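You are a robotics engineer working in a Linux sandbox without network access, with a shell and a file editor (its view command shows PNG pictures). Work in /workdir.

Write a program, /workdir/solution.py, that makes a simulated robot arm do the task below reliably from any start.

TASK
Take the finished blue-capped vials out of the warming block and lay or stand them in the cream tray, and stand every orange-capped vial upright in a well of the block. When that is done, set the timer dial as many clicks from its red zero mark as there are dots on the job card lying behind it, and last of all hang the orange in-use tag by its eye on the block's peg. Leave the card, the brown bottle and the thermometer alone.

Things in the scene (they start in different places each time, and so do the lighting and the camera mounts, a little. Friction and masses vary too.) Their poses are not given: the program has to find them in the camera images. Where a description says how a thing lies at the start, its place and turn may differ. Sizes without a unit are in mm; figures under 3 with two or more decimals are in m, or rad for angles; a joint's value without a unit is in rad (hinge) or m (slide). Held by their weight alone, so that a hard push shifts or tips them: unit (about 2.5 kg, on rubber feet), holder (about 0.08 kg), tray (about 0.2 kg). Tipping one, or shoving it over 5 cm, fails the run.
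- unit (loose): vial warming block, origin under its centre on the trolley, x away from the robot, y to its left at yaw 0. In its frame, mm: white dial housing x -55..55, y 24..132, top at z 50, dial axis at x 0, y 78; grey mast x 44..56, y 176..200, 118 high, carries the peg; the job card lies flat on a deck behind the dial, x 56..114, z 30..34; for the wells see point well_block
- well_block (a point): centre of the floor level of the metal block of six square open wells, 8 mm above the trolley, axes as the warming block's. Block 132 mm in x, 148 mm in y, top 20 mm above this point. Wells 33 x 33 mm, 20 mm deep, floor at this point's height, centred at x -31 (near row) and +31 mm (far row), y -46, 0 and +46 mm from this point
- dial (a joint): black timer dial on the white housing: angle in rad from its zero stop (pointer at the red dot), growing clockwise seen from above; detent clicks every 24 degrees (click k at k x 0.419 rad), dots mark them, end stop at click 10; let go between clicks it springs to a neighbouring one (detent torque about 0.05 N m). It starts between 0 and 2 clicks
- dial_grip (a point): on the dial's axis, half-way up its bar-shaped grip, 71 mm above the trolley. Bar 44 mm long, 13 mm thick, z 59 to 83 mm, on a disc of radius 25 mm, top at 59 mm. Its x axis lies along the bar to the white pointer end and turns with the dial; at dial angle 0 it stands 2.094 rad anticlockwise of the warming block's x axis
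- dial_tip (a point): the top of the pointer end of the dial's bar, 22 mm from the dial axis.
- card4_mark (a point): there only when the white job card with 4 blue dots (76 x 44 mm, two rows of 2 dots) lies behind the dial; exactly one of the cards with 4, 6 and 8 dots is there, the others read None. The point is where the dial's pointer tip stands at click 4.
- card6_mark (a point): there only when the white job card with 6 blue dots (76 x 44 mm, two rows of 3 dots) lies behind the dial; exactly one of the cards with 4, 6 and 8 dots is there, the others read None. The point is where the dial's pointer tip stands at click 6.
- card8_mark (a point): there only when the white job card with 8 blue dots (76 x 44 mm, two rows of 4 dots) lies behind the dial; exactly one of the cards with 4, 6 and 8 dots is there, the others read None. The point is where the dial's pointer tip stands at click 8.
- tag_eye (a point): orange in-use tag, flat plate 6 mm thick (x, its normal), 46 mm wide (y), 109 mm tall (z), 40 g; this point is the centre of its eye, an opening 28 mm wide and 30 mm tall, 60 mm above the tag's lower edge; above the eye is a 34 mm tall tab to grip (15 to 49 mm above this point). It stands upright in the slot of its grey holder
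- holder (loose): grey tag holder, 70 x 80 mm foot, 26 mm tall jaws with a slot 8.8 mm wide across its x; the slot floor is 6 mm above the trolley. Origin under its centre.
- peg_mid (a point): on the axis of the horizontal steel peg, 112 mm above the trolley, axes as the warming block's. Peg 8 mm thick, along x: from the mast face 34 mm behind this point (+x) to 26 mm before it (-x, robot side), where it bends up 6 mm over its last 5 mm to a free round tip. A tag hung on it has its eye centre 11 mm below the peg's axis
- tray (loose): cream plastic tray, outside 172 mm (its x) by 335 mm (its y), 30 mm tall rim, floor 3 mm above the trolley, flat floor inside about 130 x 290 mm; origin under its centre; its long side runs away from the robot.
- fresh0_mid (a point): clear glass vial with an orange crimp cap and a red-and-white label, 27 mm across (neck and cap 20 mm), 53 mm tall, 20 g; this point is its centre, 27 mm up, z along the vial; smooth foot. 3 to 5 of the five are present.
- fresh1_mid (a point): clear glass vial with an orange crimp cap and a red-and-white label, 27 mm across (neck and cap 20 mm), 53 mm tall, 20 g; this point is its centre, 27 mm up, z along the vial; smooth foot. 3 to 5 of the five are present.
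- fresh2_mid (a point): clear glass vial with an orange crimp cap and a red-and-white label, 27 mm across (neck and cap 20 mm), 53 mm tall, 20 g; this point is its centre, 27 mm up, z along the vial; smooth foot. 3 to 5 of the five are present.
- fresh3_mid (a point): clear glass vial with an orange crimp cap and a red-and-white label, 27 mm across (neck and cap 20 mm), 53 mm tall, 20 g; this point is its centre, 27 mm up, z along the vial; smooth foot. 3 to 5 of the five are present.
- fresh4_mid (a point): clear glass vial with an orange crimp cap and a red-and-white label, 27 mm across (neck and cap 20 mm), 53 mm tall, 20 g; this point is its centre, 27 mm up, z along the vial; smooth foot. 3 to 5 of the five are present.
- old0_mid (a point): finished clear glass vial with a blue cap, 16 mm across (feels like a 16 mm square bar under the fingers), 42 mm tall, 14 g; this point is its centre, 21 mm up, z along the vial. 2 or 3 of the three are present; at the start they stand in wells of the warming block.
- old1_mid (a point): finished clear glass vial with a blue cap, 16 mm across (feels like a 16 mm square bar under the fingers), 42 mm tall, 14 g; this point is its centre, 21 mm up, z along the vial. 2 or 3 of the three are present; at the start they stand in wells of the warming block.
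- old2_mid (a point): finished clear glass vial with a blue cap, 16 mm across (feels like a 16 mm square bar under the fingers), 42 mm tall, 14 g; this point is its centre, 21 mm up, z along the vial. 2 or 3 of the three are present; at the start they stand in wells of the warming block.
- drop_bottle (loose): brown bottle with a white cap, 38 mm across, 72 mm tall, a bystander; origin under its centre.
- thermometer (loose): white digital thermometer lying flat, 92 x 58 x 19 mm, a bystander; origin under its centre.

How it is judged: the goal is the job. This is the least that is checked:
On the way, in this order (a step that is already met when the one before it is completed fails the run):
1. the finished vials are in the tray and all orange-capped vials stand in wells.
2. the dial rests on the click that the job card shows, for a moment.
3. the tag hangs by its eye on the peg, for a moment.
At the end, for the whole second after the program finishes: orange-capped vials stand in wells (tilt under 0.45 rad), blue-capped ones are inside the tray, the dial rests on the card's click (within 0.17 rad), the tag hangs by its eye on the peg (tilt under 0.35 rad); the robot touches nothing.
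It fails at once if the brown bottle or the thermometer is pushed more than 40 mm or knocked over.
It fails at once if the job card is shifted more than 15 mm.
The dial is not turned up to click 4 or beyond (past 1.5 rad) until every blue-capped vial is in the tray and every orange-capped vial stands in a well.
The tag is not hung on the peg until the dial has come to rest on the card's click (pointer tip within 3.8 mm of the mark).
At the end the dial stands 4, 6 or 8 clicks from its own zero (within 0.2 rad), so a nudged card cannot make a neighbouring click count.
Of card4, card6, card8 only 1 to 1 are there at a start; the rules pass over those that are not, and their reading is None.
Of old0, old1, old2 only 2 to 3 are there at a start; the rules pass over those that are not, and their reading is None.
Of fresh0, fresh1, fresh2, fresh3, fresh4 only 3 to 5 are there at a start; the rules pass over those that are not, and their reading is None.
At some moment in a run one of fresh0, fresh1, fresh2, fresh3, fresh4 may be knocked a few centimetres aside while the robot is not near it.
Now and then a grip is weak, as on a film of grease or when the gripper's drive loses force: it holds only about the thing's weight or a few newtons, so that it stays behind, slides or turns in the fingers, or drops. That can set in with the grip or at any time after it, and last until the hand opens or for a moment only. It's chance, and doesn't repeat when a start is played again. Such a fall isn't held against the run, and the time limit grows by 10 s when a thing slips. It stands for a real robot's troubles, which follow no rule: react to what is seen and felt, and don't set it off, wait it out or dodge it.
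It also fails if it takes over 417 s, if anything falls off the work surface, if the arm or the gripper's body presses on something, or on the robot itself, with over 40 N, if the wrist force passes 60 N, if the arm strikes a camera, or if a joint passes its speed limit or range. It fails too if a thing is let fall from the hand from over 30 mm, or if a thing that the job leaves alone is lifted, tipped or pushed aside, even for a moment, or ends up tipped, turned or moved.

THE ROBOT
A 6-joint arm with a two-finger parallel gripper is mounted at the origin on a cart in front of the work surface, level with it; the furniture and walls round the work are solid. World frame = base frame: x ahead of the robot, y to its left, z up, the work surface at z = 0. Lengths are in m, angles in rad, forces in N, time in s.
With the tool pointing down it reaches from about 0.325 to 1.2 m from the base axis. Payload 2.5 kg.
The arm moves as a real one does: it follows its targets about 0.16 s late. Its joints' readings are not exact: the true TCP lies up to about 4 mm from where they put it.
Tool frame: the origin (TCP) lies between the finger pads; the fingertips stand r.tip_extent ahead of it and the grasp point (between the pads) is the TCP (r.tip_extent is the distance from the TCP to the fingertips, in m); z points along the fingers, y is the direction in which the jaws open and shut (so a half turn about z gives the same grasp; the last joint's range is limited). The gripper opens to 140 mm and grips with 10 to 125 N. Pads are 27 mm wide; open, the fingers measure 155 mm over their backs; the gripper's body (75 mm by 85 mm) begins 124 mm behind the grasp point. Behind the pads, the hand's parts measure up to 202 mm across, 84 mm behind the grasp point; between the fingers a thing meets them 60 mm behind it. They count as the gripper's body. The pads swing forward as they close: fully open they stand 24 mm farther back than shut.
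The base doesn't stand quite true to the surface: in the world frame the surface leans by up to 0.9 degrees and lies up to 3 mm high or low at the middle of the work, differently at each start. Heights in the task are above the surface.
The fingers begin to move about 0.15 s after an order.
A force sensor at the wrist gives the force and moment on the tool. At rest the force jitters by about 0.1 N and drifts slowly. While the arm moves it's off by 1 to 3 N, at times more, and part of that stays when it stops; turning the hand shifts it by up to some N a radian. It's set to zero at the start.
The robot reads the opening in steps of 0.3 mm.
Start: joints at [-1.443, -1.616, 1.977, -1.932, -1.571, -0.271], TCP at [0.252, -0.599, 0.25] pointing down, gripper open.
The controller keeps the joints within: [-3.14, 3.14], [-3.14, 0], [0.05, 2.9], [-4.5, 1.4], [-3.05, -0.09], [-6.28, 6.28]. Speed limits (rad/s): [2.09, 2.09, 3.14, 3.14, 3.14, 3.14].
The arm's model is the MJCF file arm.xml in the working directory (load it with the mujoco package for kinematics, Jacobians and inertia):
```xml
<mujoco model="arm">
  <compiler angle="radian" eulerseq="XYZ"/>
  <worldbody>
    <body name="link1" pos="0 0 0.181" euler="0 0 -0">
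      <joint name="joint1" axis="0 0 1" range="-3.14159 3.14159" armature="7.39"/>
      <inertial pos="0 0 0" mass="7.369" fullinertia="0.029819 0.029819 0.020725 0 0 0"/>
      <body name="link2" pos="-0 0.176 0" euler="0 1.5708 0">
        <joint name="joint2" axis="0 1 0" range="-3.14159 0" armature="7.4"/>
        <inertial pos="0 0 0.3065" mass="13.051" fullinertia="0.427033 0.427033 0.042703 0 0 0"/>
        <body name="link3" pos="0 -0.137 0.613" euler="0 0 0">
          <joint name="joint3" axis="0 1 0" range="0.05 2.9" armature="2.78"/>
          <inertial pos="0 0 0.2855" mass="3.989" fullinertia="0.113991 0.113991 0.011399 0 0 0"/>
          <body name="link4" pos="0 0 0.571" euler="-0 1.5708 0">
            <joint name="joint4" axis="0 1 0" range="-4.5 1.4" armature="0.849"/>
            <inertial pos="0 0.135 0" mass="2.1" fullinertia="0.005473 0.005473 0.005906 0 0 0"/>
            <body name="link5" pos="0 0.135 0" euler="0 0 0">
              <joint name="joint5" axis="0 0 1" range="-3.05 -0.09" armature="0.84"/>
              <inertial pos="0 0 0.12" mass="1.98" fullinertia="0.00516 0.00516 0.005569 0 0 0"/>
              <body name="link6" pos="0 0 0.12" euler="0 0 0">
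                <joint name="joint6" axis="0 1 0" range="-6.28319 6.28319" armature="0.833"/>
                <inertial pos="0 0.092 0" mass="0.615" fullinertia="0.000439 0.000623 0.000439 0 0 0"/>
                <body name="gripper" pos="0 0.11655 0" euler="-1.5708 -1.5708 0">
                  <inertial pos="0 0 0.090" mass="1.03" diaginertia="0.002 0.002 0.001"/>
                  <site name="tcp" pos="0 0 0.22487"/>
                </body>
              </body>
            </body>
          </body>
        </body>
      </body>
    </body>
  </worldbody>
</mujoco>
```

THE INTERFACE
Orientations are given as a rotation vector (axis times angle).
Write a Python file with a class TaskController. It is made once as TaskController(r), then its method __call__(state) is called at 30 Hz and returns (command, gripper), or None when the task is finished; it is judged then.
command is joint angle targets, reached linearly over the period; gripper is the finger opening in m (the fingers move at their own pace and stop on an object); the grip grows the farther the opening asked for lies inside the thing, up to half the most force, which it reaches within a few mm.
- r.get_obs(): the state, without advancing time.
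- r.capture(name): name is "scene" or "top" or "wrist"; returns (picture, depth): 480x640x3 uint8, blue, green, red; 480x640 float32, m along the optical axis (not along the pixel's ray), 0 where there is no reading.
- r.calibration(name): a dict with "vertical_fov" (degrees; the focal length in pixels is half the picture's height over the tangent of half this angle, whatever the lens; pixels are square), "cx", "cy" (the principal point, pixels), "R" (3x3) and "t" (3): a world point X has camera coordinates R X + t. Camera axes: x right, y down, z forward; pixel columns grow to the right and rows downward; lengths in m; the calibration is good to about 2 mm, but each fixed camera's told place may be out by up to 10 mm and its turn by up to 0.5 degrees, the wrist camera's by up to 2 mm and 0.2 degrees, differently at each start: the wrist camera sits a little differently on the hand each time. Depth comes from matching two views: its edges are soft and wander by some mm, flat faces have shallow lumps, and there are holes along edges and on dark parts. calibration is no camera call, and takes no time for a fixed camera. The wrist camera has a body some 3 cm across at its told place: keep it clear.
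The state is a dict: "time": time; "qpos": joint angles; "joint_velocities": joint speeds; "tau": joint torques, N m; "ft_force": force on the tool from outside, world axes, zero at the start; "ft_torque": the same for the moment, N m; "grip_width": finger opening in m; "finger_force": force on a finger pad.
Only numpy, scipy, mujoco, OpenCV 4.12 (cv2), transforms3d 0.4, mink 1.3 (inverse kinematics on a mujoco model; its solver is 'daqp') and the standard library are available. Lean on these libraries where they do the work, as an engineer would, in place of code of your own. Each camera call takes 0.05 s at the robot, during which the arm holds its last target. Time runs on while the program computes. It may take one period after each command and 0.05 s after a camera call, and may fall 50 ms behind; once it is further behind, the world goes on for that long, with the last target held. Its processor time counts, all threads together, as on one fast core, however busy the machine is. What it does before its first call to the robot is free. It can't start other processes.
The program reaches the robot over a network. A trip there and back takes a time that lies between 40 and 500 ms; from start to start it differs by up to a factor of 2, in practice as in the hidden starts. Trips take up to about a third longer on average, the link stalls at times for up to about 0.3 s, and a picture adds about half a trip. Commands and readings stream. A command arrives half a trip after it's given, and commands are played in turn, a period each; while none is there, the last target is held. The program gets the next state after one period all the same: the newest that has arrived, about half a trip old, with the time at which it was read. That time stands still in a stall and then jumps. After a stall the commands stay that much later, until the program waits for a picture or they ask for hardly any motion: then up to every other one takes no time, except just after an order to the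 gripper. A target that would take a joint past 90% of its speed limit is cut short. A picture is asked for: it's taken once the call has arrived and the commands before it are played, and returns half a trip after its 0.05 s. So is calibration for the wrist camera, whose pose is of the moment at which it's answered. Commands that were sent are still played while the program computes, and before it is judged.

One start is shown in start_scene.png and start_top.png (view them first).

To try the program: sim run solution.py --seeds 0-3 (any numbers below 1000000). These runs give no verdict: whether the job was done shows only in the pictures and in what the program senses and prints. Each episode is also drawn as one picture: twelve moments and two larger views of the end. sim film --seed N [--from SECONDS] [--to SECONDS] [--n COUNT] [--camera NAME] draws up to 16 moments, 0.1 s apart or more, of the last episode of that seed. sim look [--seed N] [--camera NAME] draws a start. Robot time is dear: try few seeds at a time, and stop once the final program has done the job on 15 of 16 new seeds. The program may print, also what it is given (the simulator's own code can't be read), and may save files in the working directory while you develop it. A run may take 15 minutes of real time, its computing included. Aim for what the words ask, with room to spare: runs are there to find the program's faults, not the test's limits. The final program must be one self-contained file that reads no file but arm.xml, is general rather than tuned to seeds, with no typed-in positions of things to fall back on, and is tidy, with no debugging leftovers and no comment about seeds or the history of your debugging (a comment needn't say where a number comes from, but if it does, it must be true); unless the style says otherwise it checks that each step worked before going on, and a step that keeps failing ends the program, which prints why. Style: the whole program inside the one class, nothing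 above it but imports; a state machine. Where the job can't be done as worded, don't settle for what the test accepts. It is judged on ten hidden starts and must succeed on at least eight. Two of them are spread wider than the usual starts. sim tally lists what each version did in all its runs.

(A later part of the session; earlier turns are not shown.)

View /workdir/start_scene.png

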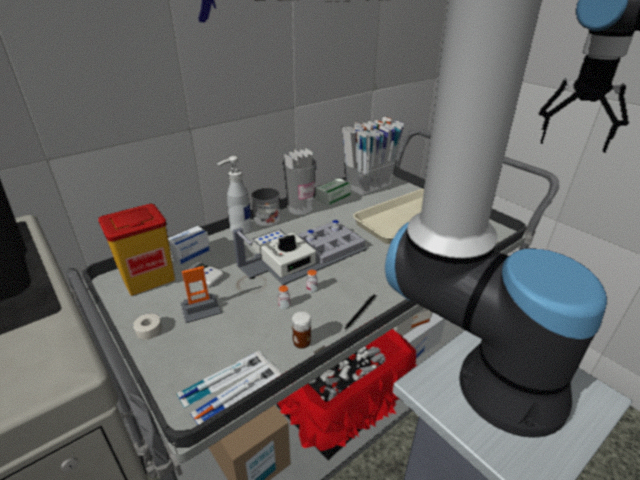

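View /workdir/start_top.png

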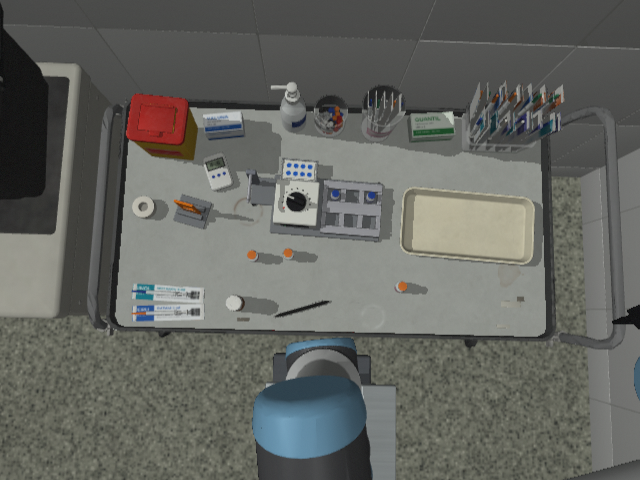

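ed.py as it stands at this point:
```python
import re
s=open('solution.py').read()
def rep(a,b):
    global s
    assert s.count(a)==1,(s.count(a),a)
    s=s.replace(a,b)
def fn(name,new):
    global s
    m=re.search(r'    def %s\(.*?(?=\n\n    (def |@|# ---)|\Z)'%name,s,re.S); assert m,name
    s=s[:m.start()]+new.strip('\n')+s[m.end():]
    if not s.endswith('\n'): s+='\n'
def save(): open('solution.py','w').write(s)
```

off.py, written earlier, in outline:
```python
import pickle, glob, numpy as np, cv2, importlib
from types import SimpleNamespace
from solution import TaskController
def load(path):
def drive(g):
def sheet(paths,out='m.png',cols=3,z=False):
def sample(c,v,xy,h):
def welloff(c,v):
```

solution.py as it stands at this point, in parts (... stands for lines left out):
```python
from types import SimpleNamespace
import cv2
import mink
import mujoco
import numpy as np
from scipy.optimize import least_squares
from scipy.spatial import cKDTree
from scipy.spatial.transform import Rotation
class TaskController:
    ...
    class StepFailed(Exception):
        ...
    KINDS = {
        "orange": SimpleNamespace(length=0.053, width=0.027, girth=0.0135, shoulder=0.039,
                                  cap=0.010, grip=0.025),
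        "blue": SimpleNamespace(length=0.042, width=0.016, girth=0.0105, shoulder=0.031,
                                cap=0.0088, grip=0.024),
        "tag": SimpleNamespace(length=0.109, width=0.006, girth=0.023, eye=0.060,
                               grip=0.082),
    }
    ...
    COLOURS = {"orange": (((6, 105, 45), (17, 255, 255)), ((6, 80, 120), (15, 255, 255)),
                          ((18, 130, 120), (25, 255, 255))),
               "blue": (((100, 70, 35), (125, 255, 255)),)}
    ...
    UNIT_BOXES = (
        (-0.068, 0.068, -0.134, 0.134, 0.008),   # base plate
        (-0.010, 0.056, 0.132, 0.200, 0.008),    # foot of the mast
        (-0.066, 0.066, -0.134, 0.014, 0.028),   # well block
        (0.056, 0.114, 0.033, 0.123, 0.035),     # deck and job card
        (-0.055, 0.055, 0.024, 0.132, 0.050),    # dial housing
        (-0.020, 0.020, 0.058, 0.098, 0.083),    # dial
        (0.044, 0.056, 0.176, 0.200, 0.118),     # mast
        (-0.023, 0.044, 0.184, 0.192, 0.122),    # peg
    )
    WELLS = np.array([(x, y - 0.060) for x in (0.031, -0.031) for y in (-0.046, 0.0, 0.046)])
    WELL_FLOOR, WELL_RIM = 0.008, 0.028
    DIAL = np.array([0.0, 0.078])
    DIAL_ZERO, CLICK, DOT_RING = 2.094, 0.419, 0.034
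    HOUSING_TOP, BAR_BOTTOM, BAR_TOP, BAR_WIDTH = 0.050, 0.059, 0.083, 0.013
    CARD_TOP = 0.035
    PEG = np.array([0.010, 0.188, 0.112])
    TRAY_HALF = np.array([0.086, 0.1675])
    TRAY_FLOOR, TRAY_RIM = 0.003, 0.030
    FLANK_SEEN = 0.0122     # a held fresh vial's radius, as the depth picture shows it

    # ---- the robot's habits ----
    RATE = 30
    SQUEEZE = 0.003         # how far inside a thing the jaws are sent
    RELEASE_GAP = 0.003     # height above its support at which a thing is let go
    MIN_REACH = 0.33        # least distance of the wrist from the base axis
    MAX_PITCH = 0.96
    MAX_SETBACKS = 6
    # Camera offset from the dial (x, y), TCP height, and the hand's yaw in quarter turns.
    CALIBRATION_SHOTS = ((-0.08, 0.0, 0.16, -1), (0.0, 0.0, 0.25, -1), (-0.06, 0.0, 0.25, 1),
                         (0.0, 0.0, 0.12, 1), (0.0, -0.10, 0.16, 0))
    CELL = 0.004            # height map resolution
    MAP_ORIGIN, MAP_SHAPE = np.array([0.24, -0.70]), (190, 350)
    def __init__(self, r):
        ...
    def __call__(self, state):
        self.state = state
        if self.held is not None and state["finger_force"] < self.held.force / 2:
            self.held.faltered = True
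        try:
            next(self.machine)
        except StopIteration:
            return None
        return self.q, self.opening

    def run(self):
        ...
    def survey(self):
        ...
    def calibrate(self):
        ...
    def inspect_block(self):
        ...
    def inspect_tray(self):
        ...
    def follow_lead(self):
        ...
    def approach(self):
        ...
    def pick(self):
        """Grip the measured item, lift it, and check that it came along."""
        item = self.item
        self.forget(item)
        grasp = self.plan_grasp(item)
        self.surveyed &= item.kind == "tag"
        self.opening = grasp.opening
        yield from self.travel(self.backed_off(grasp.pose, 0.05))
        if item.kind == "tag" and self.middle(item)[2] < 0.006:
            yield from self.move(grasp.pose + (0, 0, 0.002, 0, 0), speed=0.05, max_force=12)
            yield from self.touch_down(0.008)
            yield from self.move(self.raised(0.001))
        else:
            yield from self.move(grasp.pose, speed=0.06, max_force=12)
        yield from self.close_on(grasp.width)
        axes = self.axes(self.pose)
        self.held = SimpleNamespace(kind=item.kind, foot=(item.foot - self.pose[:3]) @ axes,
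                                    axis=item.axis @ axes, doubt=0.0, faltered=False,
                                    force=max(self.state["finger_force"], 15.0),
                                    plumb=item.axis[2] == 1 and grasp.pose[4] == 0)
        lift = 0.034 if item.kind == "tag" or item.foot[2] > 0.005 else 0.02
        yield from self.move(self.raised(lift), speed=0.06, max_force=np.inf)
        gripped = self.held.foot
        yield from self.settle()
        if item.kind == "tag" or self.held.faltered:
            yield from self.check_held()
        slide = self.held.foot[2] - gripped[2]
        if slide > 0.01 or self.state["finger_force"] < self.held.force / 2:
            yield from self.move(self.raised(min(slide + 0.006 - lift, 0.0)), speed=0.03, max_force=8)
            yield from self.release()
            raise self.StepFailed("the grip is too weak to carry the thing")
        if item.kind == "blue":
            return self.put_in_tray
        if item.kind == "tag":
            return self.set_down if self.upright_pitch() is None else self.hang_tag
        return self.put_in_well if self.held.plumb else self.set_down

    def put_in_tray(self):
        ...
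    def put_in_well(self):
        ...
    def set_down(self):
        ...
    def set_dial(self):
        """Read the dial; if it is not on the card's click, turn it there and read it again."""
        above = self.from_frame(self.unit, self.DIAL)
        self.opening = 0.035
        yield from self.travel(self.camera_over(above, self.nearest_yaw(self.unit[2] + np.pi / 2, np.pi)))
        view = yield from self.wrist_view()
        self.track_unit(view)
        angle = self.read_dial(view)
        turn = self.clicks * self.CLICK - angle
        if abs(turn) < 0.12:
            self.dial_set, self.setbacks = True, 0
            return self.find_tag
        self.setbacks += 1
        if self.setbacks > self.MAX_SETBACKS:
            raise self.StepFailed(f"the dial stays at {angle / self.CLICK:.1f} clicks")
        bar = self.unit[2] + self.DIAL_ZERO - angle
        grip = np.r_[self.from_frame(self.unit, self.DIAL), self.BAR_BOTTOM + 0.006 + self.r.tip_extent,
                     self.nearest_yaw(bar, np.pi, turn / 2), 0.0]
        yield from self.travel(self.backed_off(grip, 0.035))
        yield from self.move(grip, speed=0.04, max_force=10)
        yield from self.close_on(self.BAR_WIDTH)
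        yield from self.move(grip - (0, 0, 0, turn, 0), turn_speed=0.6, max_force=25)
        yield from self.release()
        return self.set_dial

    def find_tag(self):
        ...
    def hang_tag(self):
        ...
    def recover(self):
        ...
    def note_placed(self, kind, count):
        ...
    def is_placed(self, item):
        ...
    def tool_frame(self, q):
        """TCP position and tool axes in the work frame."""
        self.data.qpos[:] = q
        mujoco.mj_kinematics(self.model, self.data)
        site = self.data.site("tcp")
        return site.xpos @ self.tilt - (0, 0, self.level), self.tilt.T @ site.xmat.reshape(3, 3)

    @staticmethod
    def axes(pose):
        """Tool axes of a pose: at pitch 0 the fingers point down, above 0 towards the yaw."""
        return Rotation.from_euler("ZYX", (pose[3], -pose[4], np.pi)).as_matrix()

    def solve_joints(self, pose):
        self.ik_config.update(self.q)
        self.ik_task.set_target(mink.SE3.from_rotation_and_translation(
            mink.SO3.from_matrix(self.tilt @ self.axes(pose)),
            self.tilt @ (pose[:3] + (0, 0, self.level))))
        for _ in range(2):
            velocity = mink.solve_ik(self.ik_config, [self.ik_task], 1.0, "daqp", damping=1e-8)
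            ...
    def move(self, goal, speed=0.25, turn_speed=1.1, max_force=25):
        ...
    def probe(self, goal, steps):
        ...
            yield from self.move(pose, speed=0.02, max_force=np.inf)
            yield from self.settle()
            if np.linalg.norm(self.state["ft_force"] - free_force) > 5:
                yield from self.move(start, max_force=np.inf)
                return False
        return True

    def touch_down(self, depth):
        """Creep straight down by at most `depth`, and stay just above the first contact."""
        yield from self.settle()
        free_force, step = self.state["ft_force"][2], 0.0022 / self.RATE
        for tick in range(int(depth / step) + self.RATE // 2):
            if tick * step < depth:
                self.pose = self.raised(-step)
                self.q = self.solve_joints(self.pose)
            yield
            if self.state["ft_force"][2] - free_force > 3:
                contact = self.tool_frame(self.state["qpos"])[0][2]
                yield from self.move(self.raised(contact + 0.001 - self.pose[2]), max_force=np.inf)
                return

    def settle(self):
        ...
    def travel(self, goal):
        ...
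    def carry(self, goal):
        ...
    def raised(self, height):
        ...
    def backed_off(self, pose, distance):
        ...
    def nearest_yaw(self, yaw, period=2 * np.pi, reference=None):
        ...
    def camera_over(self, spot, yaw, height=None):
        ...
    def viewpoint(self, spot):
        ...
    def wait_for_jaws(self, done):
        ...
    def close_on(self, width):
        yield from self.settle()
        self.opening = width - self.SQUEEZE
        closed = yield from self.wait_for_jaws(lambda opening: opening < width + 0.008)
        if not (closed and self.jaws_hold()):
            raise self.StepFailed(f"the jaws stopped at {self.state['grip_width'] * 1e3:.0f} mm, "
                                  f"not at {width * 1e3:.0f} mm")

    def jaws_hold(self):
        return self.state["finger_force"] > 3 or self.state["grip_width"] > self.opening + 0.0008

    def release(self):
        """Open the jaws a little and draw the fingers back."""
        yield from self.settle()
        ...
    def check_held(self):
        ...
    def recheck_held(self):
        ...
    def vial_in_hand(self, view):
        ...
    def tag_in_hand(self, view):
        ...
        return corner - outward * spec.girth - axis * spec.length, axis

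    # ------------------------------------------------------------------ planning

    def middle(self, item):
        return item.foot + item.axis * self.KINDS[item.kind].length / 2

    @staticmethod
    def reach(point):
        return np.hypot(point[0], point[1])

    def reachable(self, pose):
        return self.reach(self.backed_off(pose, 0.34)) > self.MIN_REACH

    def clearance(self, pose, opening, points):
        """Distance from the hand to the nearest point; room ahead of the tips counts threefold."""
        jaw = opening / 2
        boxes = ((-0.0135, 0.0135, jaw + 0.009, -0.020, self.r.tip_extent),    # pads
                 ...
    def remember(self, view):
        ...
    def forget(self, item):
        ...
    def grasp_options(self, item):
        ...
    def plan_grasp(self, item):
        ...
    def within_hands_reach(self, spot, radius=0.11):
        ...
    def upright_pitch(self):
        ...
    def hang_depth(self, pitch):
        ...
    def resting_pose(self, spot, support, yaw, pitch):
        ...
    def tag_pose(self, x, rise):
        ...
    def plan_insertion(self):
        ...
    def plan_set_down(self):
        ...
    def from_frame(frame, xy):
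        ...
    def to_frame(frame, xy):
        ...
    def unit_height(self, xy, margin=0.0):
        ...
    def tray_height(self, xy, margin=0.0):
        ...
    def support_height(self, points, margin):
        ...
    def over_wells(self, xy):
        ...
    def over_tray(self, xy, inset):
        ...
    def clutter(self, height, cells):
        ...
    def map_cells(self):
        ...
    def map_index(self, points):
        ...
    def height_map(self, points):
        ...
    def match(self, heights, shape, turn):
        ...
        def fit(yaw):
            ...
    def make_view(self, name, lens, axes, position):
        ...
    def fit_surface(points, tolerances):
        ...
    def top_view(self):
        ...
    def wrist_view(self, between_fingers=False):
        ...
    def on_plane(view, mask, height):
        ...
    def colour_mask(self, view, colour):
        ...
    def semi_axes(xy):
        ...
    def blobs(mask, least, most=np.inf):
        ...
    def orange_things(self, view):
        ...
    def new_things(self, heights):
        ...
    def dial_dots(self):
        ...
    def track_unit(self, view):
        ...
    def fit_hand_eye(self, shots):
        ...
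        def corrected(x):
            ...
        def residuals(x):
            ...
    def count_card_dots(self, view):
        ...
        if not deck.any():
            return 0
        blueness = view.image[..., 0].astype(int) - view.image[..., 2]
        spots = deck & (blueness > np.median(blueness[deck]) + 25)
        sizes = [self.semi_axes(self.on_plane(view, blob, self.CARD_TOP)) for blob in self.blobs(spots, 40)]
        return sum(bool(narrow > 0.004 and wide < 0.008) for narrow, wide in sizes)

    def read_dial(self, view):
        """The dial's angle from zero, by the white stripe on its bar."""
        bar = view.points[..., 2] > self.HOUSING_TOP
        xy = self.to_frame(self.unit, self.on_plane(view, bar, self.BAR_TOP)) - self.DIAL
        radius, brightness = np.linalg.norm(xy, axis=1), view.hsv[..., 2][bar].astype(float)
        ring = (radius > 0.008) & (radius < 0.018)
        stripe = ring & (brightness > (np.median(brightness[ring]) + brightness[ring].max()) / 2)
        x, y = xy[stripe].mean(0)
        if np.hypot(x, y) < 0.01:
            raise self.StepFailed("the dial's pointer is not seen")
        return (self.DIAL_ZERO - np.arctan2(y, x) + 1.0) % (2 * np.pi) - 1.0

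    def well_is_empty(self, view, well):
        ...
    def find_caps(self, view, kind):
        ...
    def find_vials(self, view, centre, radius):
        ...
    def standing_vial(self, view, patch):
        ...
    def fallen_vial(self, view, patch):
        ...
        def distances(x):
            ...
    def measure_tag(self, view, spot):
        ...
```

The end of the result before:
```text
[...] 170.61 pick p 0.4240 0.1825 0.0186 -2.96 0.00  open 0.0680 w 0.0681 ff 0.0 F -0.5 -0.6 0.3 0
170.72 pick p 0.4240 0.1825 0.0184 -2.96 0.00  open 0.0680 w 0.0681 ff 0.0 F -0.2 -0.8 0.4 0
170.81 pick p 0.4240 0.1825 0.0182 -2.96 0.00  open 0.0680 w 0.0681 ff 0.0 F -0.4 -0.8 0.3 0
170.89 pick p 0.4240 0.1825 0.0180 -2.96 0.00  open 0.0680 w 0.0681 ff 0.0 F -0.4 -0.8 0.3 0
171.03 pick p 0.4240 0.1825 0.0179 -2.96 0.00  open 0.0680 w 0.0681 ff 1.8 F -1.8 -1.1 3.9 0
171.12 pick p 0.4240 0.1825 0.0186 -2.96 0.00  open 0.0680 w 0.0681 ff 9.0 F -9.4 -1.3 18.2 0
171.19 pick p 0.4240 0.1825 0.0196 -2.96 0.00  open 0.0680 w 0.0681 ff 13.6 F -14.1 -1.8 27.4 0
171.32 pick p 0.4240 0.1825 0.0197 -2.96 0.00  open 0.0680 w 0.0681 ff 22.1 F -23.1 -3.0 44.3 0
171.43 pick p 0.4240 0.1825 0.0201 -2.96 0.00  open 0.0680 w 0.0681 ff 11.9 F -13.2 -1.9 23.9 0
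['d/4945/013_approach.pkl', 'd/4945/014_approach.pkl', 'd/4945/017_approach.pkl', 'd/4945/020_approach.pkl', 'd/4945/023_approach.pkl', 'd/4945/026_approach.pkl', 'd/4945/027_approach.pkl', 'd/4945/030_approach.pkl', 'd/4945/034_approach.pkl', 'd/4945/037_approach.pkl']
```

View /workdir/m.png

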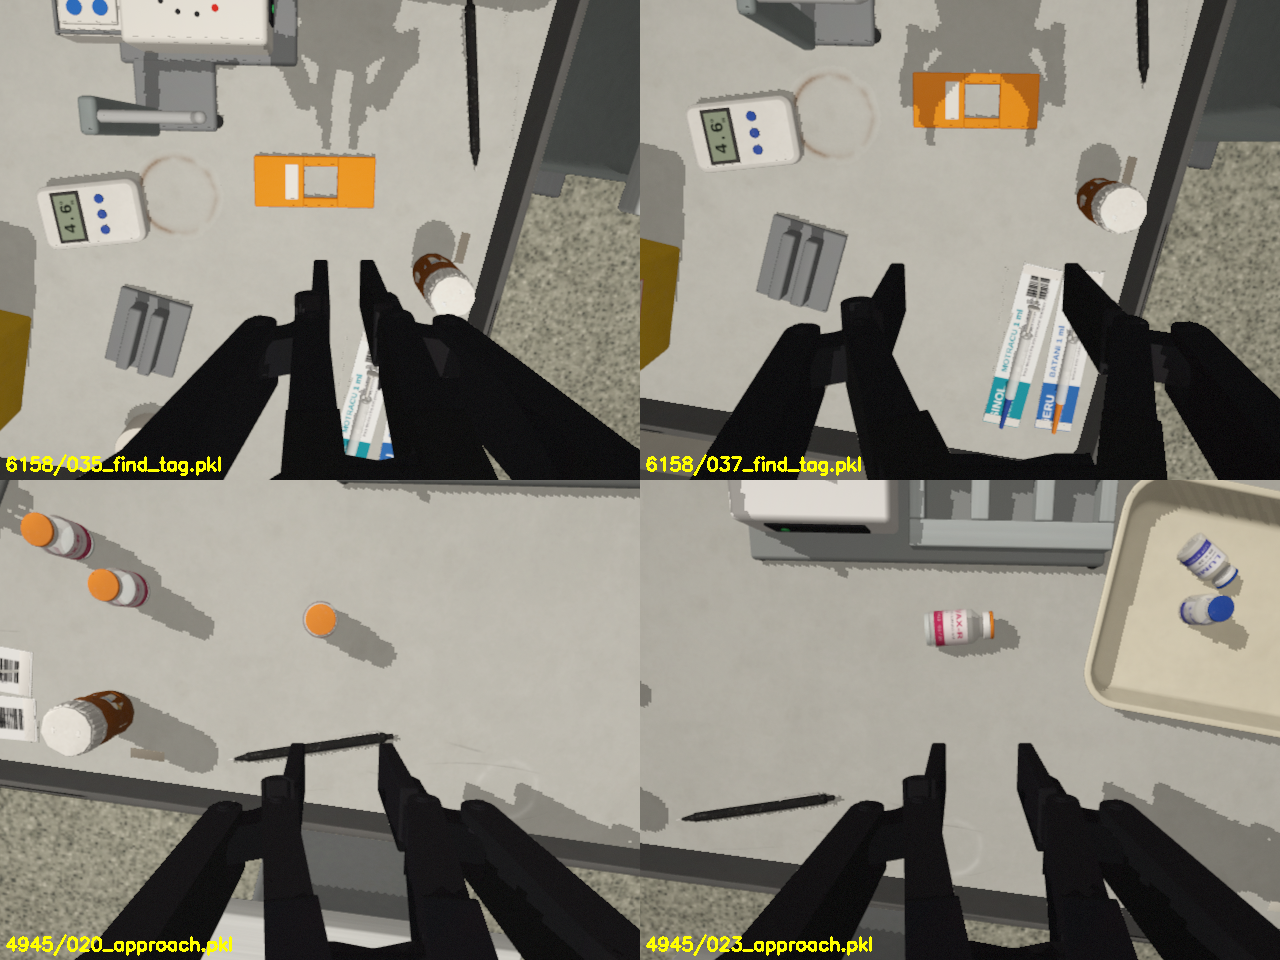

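```bash
cd /workdir; python - <<'E'
import ed,re
from ed import rep,fn,save
rep("    SQUEEZE = 0.003         # how far inside a thing the jaws are sent\n","""    # How far inside a thing the jaws are sent. A lightly gripped thing that is pushed on its
    # support slides in the fingers before it overloads the wrist.
    LIGHT_GRIP, FIRM_GRIP = 0.0012, 0.003
    WEAK_GRIP = 3.5         # finger force, in N, below which a grip has faltered
""")
fn('close_on','''
    def close_on(self, width, squeeze):
        """Close the jaws on a thing, a little further each time until the pads feel it."""
        yield from self.settle()
        for extra in (0.0, 0.0005, 0.001):
            self.opening = width - squeeze - extra
            for _ in range(self.RATE // 2):
                yield
            if not (yield from self.wait_for_jaws(lambda opening: opening < width + 0.008)):
                break
            if self.state["finger_force"] > 2 * self.WEAK_GRIP:
                return
        raise self.StepFailed(f"no proper grip: {self.state['finger_force']:.0f} N at "
                              f"{self.state['grip_width'] * 1e3:.0f} mm on a thing of {width * 1e3:.0f} mm")
''')
rep('return self.state["finger_force"] > 3 or self.state["grip_width"] > self.opening + 0.0008','return self.state["finger_force"] > 0.25 or self.state["grip_width"] > self.opening + 0.0005')
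rep("self.close_on(self.BAR_WIDTH)","self.close_on(self.BAR_WIDTH, self.FIRM_GRIP)")
rep("self.close_on(grasp.width)",'self.close_on(grasp.width, self.FIRM_GRIP if fallen_tag else self.LIGHT_GRIP)')
rep('''        if item.kind == "tag" and self.middle(item)[2] < 0.006:
            yield from self.move(grasp.pose + (0, 0, 0.002, 0, 0), speed=0.05, max_force=12)
            yield from self.touch_down(0.008)
            yield from self.move(self.raised(0.001))
''','''        fallen_tag = item.kind == "tag" and item.axis[2] < 1
        if fallen_tag and self.middle(item)[2] < 0.006:
            # The plate is so thin that the fingertips have to find the trolley by touch.
            yield from self.move(grasp.pose + (0, 0, 0.001, 0, 0), speed=0.04, max_force=12)
            yield from self.touch_down(0.008, speed=0.0008)
            swing = self.pad_setback(grasp.opening) - self.pad_setback(grasp.width)
            yield from self.move(self.raised(swing * np.cos(grasp.pose[4])))
''')
rep("def touch_down(self, depth):","def touch_down(self, depth, speed=0.002):")
rep("0.0022 / self.RATE","speed / self.RATE")
rep('''self.pose[2]), max_force=np.inf)
                return
''','''self.pose[2]), max_force=np.inf)
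                yield from self.settle()
                return
''')
rep('''    def jaws_hold(self):''','''    @staticmethod
    def pad_setback(opening):
        """How much farther back the pads stand at an opening than when shut."""
        return 0.024 * (opening / 0.14) ** 2.35

    def jaws_hold(self):''')
rep('''faltered=False,
                                    force=max(self.state["finger_force"], 15.0),''','faltered=False,')
rep('state["finger_force"] < self.held.force / 2:\n            self.held','state["finger_force"] < self.WEAK_GRIP:\n            self.held')
rep('< self.held.force / 2','< self.WEAK_GRIP')
rep('''        yield from self.move(self.raised(lift), speed''','''        yield from self.move(self.raised(lift), speed''')
save()
s=open('devtail.py').read()
s=s.replace("    def read_dial","""    def close_on(s, w, q):
        yield from Base.close_on(s, w, q)
        print('[%.1f:%.0fN]' % ((w - s.opening) * 1e3, s.state['finger_force']), end=' ')
    def read_dial""")
open('devtail.py','w').write(s)
E
cat solution.py devtail.py chaos.py > dev2.py; sim run dev2.py --seeds 111-113
```

```text
seed 111: ran (184.42 s, 1.12 s of it while the program computed)
  peaks (forces smoothed over 0.04 s; joint_speed as a share of its limit): {'wrist_N': 33.82, 'joint_speed': 0.7}
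  printed:
    0 survey 6807 leads [[0.426, -0.113], [0.429, 0.177], [0.396, -0.163]] None [3, 0]
    15 blk [0, 0] [1.2:32N] 22.3 DROP blue [ 0.59   0.006  0.093 -1.451  0.   ]
    22.7 FALTER blue put_in_tray
    24 s, put_in_tray: the thing slipped out of the fingers
    24 recover
    25 survey 6807 leads [[0.426, -0.102], [0.429, 0.189], [0.376, -0.219]] 4 [3, 2]
    30 blk [0, 0] [1.2:39N] 41.2 DROP blue [ 0.509 -0.259  0.064 -1.542  0.   ]
    41.6 FALTER blue put_in_tray
    46 blk [0, 1] [1.2:24N] 55.1 DROP blue [ 0.588 -0.131  0.11   1.675  0.   ]
    55.5 FALTER blue put_in_tray
    56 s, put_in_tray: the thing slipped out of the fingers
    56 recover
    58 survey 6807 leads [[0.426, -0.102], [0.429, 0.189], [0.376, -0.219], [0.586, -0.153]] 4 [3, 2]
    64 blk [0, 1] 66 item namespace(kind='blue', foot=array([ 0.58845795, -0.13615479,  0.00988462]), axis=array([-0.2443645 , -0.96910952, -0.03335769]))
    [1.2:16N] 74.6 DROP blue [ 0.512 -0.338  0.085  1.597  0.   ]
    75.0 FALTER blue put_in_tray
    76 s, put_in_tray: the thing slipped out of the fingers
    76 recover
    77 survey 6807 leads [[0.426, -0.102], [0.429, 0.189], [0.376, -0.219]] 4 [3, 2]
    83 blk [0, 2] [1.2:16N] 100 blk [1, 2] [1.2:13N] 119 blk [2, 2] [1.2:11N] 137 blk [3, 2] 140 survey 6807 leads [] 4 [3, 2]
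    143 blk [3, 2] 150 dial 1.02
    [3.0:34N] 161 dial 3.96
    [1.2:15N] inhand [1.1 0.  6.1] [ 0.01  0.   -1.  ]
    Done: vials changed, timer set, tag hung.
    180 blk [3, 2] 
seed 112: ran (234.97 s, 1.28 s of it while the program computed)
  peaks (forces smoothed over 0.04 s; joint_speed as a share of its limit): {'wrist_N': 20.1, 'joint_speed': 0.67}
  printed:
    0 survey 6158 leads [[0.47, 0.256], [0.461, -0.076], [0.425, -0.024]] None [3, 0]
    17 blk [0, 0] [1.2:16N] 26.3 DROP blue [ 0.527 -0.259  0.089  1.54   0.   ]
    26.7 FALTER blue put_in_tray
    27 s, put_in_tray: the thing slipped out of the fingers
    27 recover
    28 survey 6158 leads [[0.466, 0.248], [0.456, -0.084], [0.42, -0.032]] 8 [3, 2]
    35 blk [0, 1] 43 s, pick: no proper grip: 0 N at 16 mm on a thing of 16 mm
    43 recover
    44 survey 6158 leads [[0.466, 0.248], [0.456, -0.084], [0.42, -0.032]] 8 [3, 2]
    51 blk [0, 1] [1.2:17N] 59.8 DROP blue [ 0.529 -0.321  0.093 -1.593  0.   ]
    60.1 FALTER blue put_in_tray
    60 s, put_in_tray: the thing sits oddly in the fingers
    61 s, recover: the thing slipped out of the fingers
    61 recover
    62 survey 6158 leads [[0.467, 0.191], [0.456, -0.084], [0.42, -0.032]] 8 [3, 2]
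    67 blk [0, 2] [1.2:8N] 84 blk [1, 2] [1.2:11N] 101 blk [2, 2] [1.2:12N] 110.2 FALTER orange pick
    inhand [ 0.6  0.  19. ] [-0. -0. -1.]
    112 s, pick: the grip is too weak to carry the thing
    112 recover
    114 survey 6158 leads [[0.467, 0.191]] 8 [3, 2]
    119 blk [2, 2] [1.2:12N] 132.1 DROP orange [ 0.489 -0.062  0.09   1.744  0.   ]
    132.5 FALTER orange put_in_well
    133 s, put_in_well: the thing slipped out of the fingers
    133 recover
    135 survey 6158 leads [[0.435, -0.078], [0.56, 0.038]] 8 [3, 2]
    139 blk [2, 2] 144 item namespace(kind='orange', foot=array([ 0.46018541, -0.07287701,  0.01350457]), axis=array([-0.96845296, -0.24903416, -0.00899187]))
    146 grasp orange [ 0.442 -0.078  0.024  0.252  0.   ] score 1.0
    [2.2:10N] 153.2 DROP orange [ 0.425 -0.075  0.027  0.775 -0.009]
    153.6 FALTER orange set_down
    152 set_down
    156 item namespace(kind='orange', foot=array([ 0.43953077, -0.06044251,  0.01333542]), axis=array([-0.717962  , -0.69604608, -0.00710159]))
    158 grasp orange [ 0.415 -0.084  0.028  0.77   0.789] score 10.8
    [2.2:9N] 165 set_down
    [1.2:17N] 187 blk [3, 2] 190 survey 6158 leads [] 8 [3, 2]
    193 blk [3, 2] 199 dial 1.01
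    [3.0:35N] 210 dial 8.03
    [1.2:16N] Done: vials changed, timer set, tag hung.
    231 blk [3, 2] 
seed 113: ran (242.4 s, 2.88 s of it while the program computed)
  peaks (forces smoothed over 0.04 s; joint_speed as a share of its limit): {'wrist_N': 4.44, 'joint_speed': 0.69}
  printed:
    0 survey 9157 leads [[0.458, 0.063], [0.449, -0.111], [0.398, 0.271]] None [3, 0]
    19 blk [0, 0] [1.2:34N] 28.5 DROP blue [ 0.51  -0.271  0.093  1.54   0.   ]
    29.0 FALTER blue put_in_tray
    29 s, put_in_tray: the thing sits oddly in the fingers
    30 s, recover: the thing slipped out of the fingers
    30 recover
    32 survey 9157 leads [[0.449, 0.061], [0.439, -0.114], [0.389, 0.268]] 6 [3, 3]
    38 blk [0, 1] [1.2:32N] 57 blk [0, 2] [1.2:16N] 68.2 DROP blue [ 0.51  -0.408  0.109 -1.601  0.   ]
    68.8 FALTER blue put_in_tray
    69 s, put_in_tray: the thing slipped out of the fingers
    69 recover
    71 survey 9157 leads [[0.449, 0.061], [0.439, -0.114], [0.389, 0.269], [0.608, 0.258]] 6 [3, 3]
    76 blk [0, 3] [1.2:13N] 96 blk [1, 3] [1.2:11N] 115 blk [2, 3] [2.2:8N] 139 blk [3, 3] 141 survey 9157 leads [] 6 [3, 3]
    145 blk [3, 3] 152 dial 0.02
    [3.0:34N] 166 dial 6.01
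    [1.2:15N] 175.6 DROP tag [ 0.529  0.236  0.156 -1.587  0.003]
    176.0 FALTER tag hang_tag
    177 s, hang_tag: the thing slipped out of the fingers
    177 recover
    178 survey 9157 leads [] 6 [3, 3]
    187 s, pick: there is no room to grip the tag thing
    187 recover
    189 survey 9157 leads [] 6 [3, 3]
    198 s, pick: there is no room to grip the tag thing
    198 recover
    200 survey 9157 leads [] 6 [3, 3]
    208 s, pick: there is no room to grip the tag thing
    208 recover
    210 survey 9157 leads [] 6 [3, 3]
    219 s, pick: there is no room to grip the tag thing
    219 recover
    221 survey 9157 leads [] 6 [3, 3]
    230 s, pick: there is no room to grip the tag thing
    230 recover
    231 survey 9157 leads [] 6 [3, 3]
    240 s, pick: there is no room to grip the tag thing
    Giving up, as pick keeps failing: there is no room to grip the tag thing
seed 111 drawn, picture: /workdir/pics/film_48_111.png
seed 112 drawn, picture: /workdir/pics/film_48_112.png
seed 113 drawn, picture: /workdir/pics/film_48_113.png
3 run
```

```bash
cd /workdir; python - <<'E'
from off import *
a=sorted(glob.glob('d/9157/*find_tag.pkl')); sheet([a[1],sorted(glob.glob('d/9157/*survey.pkl'))[-1]],cols=2)
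c=load(a[1]); v=drive(c.wrist_view()); it=c.measure_tag(v,c.tag_lead); print(it); c.forget(it); pts=c.within_hands_reach(it.foot[:2])
r=[]
for pen,tips,yaw,pitch,w in c.grasp_options(it):
    pose=c.backed_off(np.r_[tips,yaw,pitch],.019); r.append((round(c.clearance(pose,w+.012,pts)*1e3,1),round(pitch,2),tips.round(4).tolist(),round(3e3*(tips[2]-.0135*abs(np.sin(pitch))),1),c.reachable(pose)))
for x in sorted(r)[::-1]:
    if x[3]>3: print(x)
E
```

View /workdir/m.png

```text
namespace(kind='tag', foot=array([0.51701502, 0.25580816, 0.00770951]), axis=array([-1.76881679e-01, -9.84231940e-01,  5.99549231e-04]))
(np.float64(-0.5), 0.3, [0.5038, 0.1822, 0.0116], np.float64(22.8), np.True_)
(np.float64(-0.5), -0.3, [0.5038, 0.1822, 0.0116], np.float64(22.8), np.True_)
(np.float64(-2.8), 0.3, [0.5027, 0.1763, 0.0116], np.float64(22.8), np.True_)
(np.float64(-2.8), -0.3, [0.5027, 0.1763, 0.0116], np.float64(22.8), np.True_)
(np.float64(-3.3), 0.3, [0.5017, 0.1704, 0.0116], np.float64(22.8), np.True_)
(np.float64(-3.3), -0.3, [0.5017, 0.1704, 0.0116], np.float64(22.8), np.True_)
(np.float64(-4.3), 0.3, [0.5026, 0.1757, 0.0097], np.float64(17.0), np.True_)
(np.float64(-4.3), -0.3, [0.5026, 0.1757, 0.0097], np.float64(17.0), np.True_)
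(np.float64(-4.6), 0.3, [0.5037, 0.1816, 0.0097], np.float64(17.0), np.True_)
(np.float64(-4.6), -0.3, [0.5037, 0.1816, 0.0097], np.float64(17.0), np.True_)
(np.float64(-5.3), 0.3, [0.5016, 0.1698, 0.0097], np.float64(17.1), np.True_)
(np.float64(-5.3), -0.3, [0.5016, 0.1698, 0.0097], np.float64(17.1), np.True_)
(np.float64(-5.4), -0.0, [0.5025, 0.1751, 0.0078], np.float64(23.3), np.True_)
(np.float64(-5.4), 0.0, [0.5025, 0.1751, 0.0078], np.float64(23.3), np.True_)
(np.float64(-5.4), -0.0, [0.5014, 0.1692, 0.0078], np.float64(23.3), np.True_)
(np.float64(-5.4), 0.0, [0.5014, 0.1692, 0.0078], np.float64(23.3), np.True_)
(np.float64(-5.5), 0.3, [0.5034, 0.1798, 0.0116], np.float64(22.8), np.True_)
(np.float64(-5.5), -0.3, [0.5034, 0.1798, 0.0116], np.float64(22.8), np.True_)
(np.float64(-5.7), -0.0, [0.5036, 0.181, 0.0078], np.float64(23.3), np.True_)
(np.float64(-5.7), 0.0, [0.5036, 0.181, 0.0078], np.float64(23.3), np.True_)
(np.float64(-6.3), 0.3, [0.5023, 0.1739, 0.0116], np.float64(22.8), np.True_)
(np.float64(-6.3), -0.3, [0.5023, 0.1739, 0.0116], np.float64(22.8), np.True_)
(np.float64(-6.4), 0.3, [0.5012, 0.168, 0.0116], np.float64(22.8), np.True_)
(np.float64(-6.4), -0.3, [0.5012, 0.168, 0.0116], np.float64(22.8), np.True_)
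(np.float64(-7.1), 0.3, [0.5035, 0.1804, 0.0097], np.float64(17.0), np.True_)
(np.float64(-7.1), -0.3, [0.5035, 0.1804, 0.0097], np.float64(17.0), np.True_)
(np.float64(-7.6), 0.3, [0.5024, 0.1745, 0.0097], np.float64(17.0), np.True_)
(np.float64(-7.6), -0.3, [0.5024, 0.1745, 0.0097], np.float64(17.0), np.True_)
(np.float64(-8.4), 0.3, [0.5013, 0.1686, 0.0097], np.float64(17.1), np.True_)
(np.float64(-8.4), -0.3, [0.5013, 0.1686, 0.0097], np.float64(17.1), np.True_)
(np.float64(-8.5), 0.3, [0.5036, 0.181, 0.0078], np.float64(11.3), np.True_)
(np.float64(-8.5), -0.3, [0.5036, 0.181, 0.0078], np.float64(11.3), np.True_)
(np.float64(-8.7), 0.3, [0.5025, 0.1751, 0.0078], np.float64(11.3), np.True_)
(np.float64(-8.7), -0.3, [0.5025, 0.1751, 0.0078], np.float64(11.3), np.True_)
(np.float64(-8.8), -0.0, [0.5014, 0.1692, 0.0058], np.float64(17.3), np.True_)
(np.float64(-8.8), 0.0, [0.5014, 0.1692, 0.0058], np.float64(17.3), np.True_)
(np.float64(-8.9), 0.3, [0.5014, 0.1692, 0.0078], np.float64(11.3), np.True_)
(np.float64(-8.9), -0.0, [0.5025, 0.1751, 0.0058], np.float64(17.3), np.True_)
(np.float64(-8.9), 0.0, [0.5025, 0.1751, 0.0058], np.float64(17.3), np.True_)
(np.float64(-8.9), -0.3, [0.5014, 0.1692, 0.0078], np.float64(11.3), np.True_)
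(np.float64(-9.1), 0.3, [0.5036, 0.181, 0.0078], np.float64(11.3), np.True_)
(np.float64(-9.1), -0.3, [0.5036, 0.181, 0.0078], np.float64(11.3), np.True_)
(np.float64(-9.3), 0.3, [0.5025, 0.1751, 0.0078], np.float64(11.3), np.True_)
(np.float64(-9.3), -0.3, [0.5025, 0.1751, 0.0078], np.float64(11.3), np.True_)
(np.float64(-9.6), 0.3, [0.5024, 0.1745, 0.0058], np.float64(5.6), np.True_)
(np.float64(-9.6), 0.3, [0.5014, 0.1692, 0.0078], np.float64(11.3), np.True_)
(np.float64(-9.6), -0.3, [0.5024, 0.1745, 0.0058], np.float64(5.6), np.True_)
(np.float64(-9.6), -0.3, [0.5014, 0.1692, 0.0078], np.float64(11.3), np.True_)
(np.float64(-9.9), 0.3, [0.5013, 0.1686, 0.0059], np.float64(5.6), np.True_)
(np.float64(-9.9), -0.3, [0.5013, 0.1686, 0.0059], np.float64(5.6), np.True_)
(np.float64(-10.2), 0.3, [0.5026, 0.1757, 0.0058], np.float64(5.6), np.True_)
(np.float64(-10.2), -0.3, [0.5026, 0.1757, 0.0058], np.float64(5.6), np.True_)
(np.float64(-10.5), 0.3, [0.5016, 0.1698, 0.0059], np.float64(5.6), np.True_)
(np.float64(-10.5), -0.3, [0.5016, 0.1698, 0.0059], np.float64(5.6), np.True_)
(np.float64(-10.9), -0.0, [0.5036, 0.181, 0.0058], np.float64(17.3), np.True_)
(np.float64(-10.9), 0.0, [0.5036, 0.181, 0.0058], np.float64(17.3), np.True_)
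(np.float64(-11.0), 0.3, [0.5035, 0.1804, 0.0058], np.float64(5.6), np.True_)
(np.float64(-11.0), -0.3, [0.5035, 0.1804, 0.0058], np.float64(5.6), np.True_)
(np.float64(-11.4), np.float64(0.64), [0.5027, 0.1763, 0.0142], np.float64(18.6), np.True_)
(np.float64(-11.4), np.float64(-0.64), [0.5027, 0.1763, 0.0142], np.float64(18.6), np.True_)
(np.float64(-11.5), np.float64(0.64), [0.5017, 0.1704, 0.0142], np.float64(18.6), np.True_)
(np.float64(-11.5), np.float64(-0.64), [0.5017, 0.1704, 0.0142], np.float64(18.6), np.True_)
(np.float64(-11.7), np.float64(0.64), [0.5006, 0.1645, 0.0142], np.float64(18.6), np.True_)
(np.float64(-11.7), -0.0, [0.5014, 0.1692, 0.0038], np.float64(11.3), np.True_)
(np.float64(-11.7), 0.0, [0.5014, 0.1692, 0.0038], np.float64(11.3), np.True_)
(np.float64(-11.7), -0.0, [0.5014, 0.1692, 0.0018], np.float64(5.3), np.True_)
(np.float64(-11.7), 0.0, [0.5014, 0.1692, 0.0018], np.float64(5.3), np.True_)
(np.float64(-11.7), np.float64(-0.64), [0.5006, 0.1645, 0.0142], np.float64(18.6), np.True_)
(np.float64(-11.9), 0.3, [0.5037, 0.1816, 0.0058], np.float64(5.6), np.True_)
(np.float64(-11.9), -0.3, [0.5037, 0.1816, 0.0058], np.float64(5.6), np.True_)
(np.float64(-12.1), -0.0, [0.5036, 0.181, 0.0038], np.float64(11.3), np.True_)
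(np.float64(-12.1), 0.0, [0.5036, 0.181, 0.0038], np.float64(11.3), np.True_)
(np.float64(-12.1), -0.0, [0.5036, 0.181, 0.0018], np.float64(5.3), np.True_)
(np.float64(-12.1), 0.0, [0.5036, 0.181, 0.0018], np.float64(5.3), np.True_)
(np.float64(-12.2), -0.0, [0.5025, 0.1751, 0.0038], np.float64(11.3), np.True_)
(np.float64(-12.2), 0.0, [0.5025, 0.1751, 0.0038], np.float64(11.3), np.True_)
(np.float64(-12.2), -0.0, [0.5025, 0.1751, 0.0018], np.float64(5.3), np.True_)
(np.float64(-12.2), 0.0, [0.5025, 0.1751, 0.0018], np.float64(5.3), np.True_)
(np.float64(-12.4), np.float64(0.64), [0.5019, 0.1716, 0.0126], np.float64(13.7), np.True_)
(np.float64(-12.4), np.float64(-0.64), [0.5019, 0.1716, 0.0126], np.float64(13.7), np.True_)
(np.float64(-12.7), np.float64(0.64), [0.5008, 0.1657, 0.0126], np.float64(13.8), np.True_)
(np.float64(-12.7), np.float64(-0.64), [0.5008, 0.1657, 0.0126], np.float64(13.8), np.True_)
(np.float64(-13.0), np.float64(0.64), [0.5029, 0.1775, 0.0126], np.float64(13.7), np.True_)
(np.float64(-13.0), np.float64(-0.64), [0.5029, 0.1775, 0.0126], np.float64(13.7), np.True_)
(np.float64(-13.1), np.float64(0.79), [0.501, 0.1668, 0.0162], np.float64(20.1), np.True_)
(np.float64(-13.1), np.float64(-0.79), [0.501, 0.1668, 0.0162], np.float64(20.1), np.True_)
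(np.float64(-13.4), np.float64(0.79), [0.5013, 0.1681, 0.0148], np.float64(15.9), np.True_)
(np.float64(-13.4), np.float64(-0.79), [0.5013, 0.1681, 0.0148], np.float64(15.9), np.True_)
(np.float64(-13.5), np.float64(0.64), [0.5032, 0.1787, 0.011], np.float64(8.9), np.True_)
(np.float64(-13.5), np.float64(-0.64), [0.5032, 0.1787, 0.011], np.float64(8.9), np.True_)
(np.float64(-13.7), np.float64(0.64), [0.5021, 0.1728, 0.011], np.float64(8.9), np.True_)
(np.float64(-13.7), np.float64(-0.64), [0.5021, 0.1728, 0.011], np.float64(8.9), np.True_)
(np.float64(-14.1), np.float64(0.79), [0.4999, 0.1608, 0.0163], np.float64(20.1), np.True_)
(np.float64(-14.1), np.float64(-0.79), [0.4999, 0.1608, 0.0163], np.float64(20.1), np.True_)
(np.float64(-14.2), np.float64(0.79), [0.5002, 0.1622, 0.0148], np.float64(15.9), np.True_)
(np.float64(-14.2), np.float64(-0.79), [0.5002, 0.1622, 0.0148], np.float64(15.9), np.True_)
(np.float64(-14.3), np.float64(0.64), [0.5012, 0.168, 0.0094], np.float64(4.1), np.True_)
(np.float64(-14.3), np.float64(0.64), [0.501, 0.1669, 0.011], np.float64(8.9), np.True_)
(np.float64(-14.3), np.float64(-0.64), [0.5012, 0.168, 0.0094], np.float64(4.1), np.True_)
(np.float64(-14.3), np.float64(-0.64), [0.501, 0.1669, 0.011], np.float64(8.9), np.True_)
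(np.float64(-14.5), np.float64(0.79), [0.5023, 0.174, 0.0148], np.float64(15.9), np.True_)
(np.float64(-14.5), np.float64(0.79), [0.5021, 0.1727, 0.0162], np.float64(20.1), np.True_)
(np.float64(-14.5), np.float64(0.79), [0.5004, 0.1636, 0.0134], np.float64(11.6), np.True_)
(np.float64(-14.5), np.float64(-0.79), [0.5023, 0.174, 0.0148], np.float64(15.9), np.True_)
(np.float64(-14.5), np.float64(-0.79), [0.5021, 0.1727, 0.0162], np.float64(20.1), np.True_)
(np.float64(-14.5), np.float64(-0.79), [0.5004, 0.1636, 0.0134], np.float64(11.6), np.True_)
(np.float64(-14.6), np.float64(0.64), [0.5023, 0.1739, 0.0094], np.float64(4.1), np.True_)
(np.float64(-14.6), np.float64(-0.64), [0.5023, 0.1739, 0.0094], np.float64(4.1), np.True_)
(np.float64(-14.8), np.float64(0.79), [0.5026, 0.1754, 0.0134], np.float64(11.6), np.True_)
(np.float64(-14.8), np.float64(-0.79), [0.5026, 0.1754, 0.0134], np.float64(11.6), np.True_)
(np.float64(-14.9), np.float64(0.79), [0.5007, 0.165, 0.012], np.float64(7.4), np.True_)
(np.float64(-14.9), np.float64(-0.79), [0.5007, 0.165, 0.012], np.float64(7.4), np.True_)
(np.float64(-15.0), np.float64(0.79), [0.5015, 0.1695, 0.0134], np.float64(11.6), np.True_)
(np.float64(-15.0), np.float64(-0.79), [0.5015, 0.1695, 0.0134], np.float64(11.6), np.True_)
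(np.float64(-15.5), np.float64(0.64), [0.5034, 0.1798, 0.0094], np.float64(4.1), np.True_)
(np.float64(-15.5), np.float64(-0.64), [0.5034, 0.1798, 0.0094], np.float64(4.1), np.True_)
(np.float64(-15.6), np.float64(0.79), [0.5009, 0.1664, 0.0106], np.float64(3.1), np.True_)
(np.float64(-15.6), np.float64(-0.79), [0.5009, 0.1664, 0.0106], np.float64(3.1), np.True_)
(np.float64(-16.1), np.float64(0.79), [0.502, 0.1723, 0.0106], np.float64(3.1), np.True_)
(np.float64(-16.1), np.float64(0.79), [0.5018, 0.1709, 0.012], np.float64(7.4), np.True_)
(np.float64(-16.1), np.float64(-0.79), [0.502, 0.1723, 0.0106], np.float64(3.1), np.True_)
(np.float64(-16.1), np.float64(-0.79), [0.5018, 0.1709, 0.012], np.float64(7.4), np.True_)
(np.float64(-16.8), np.float64(0.79), [0.5031, 0.1782, 0.0106], np.float64(3.1), np.True_)
(np.float64(-16.8), np.float64(0.79), [0.5028, 0.1768, 0.012], np.float64(7.4), np.True_)
(np.float64(-16.8), np.float64(-0.79), [0.5031, 0.1782, 0.0106], np.float64(3.1), np.True_)
(np.float64(-16.8), np.float64(-0.79), [0.5028, 0.1768, 0.012], np.float64(7.4), np.True_)
```

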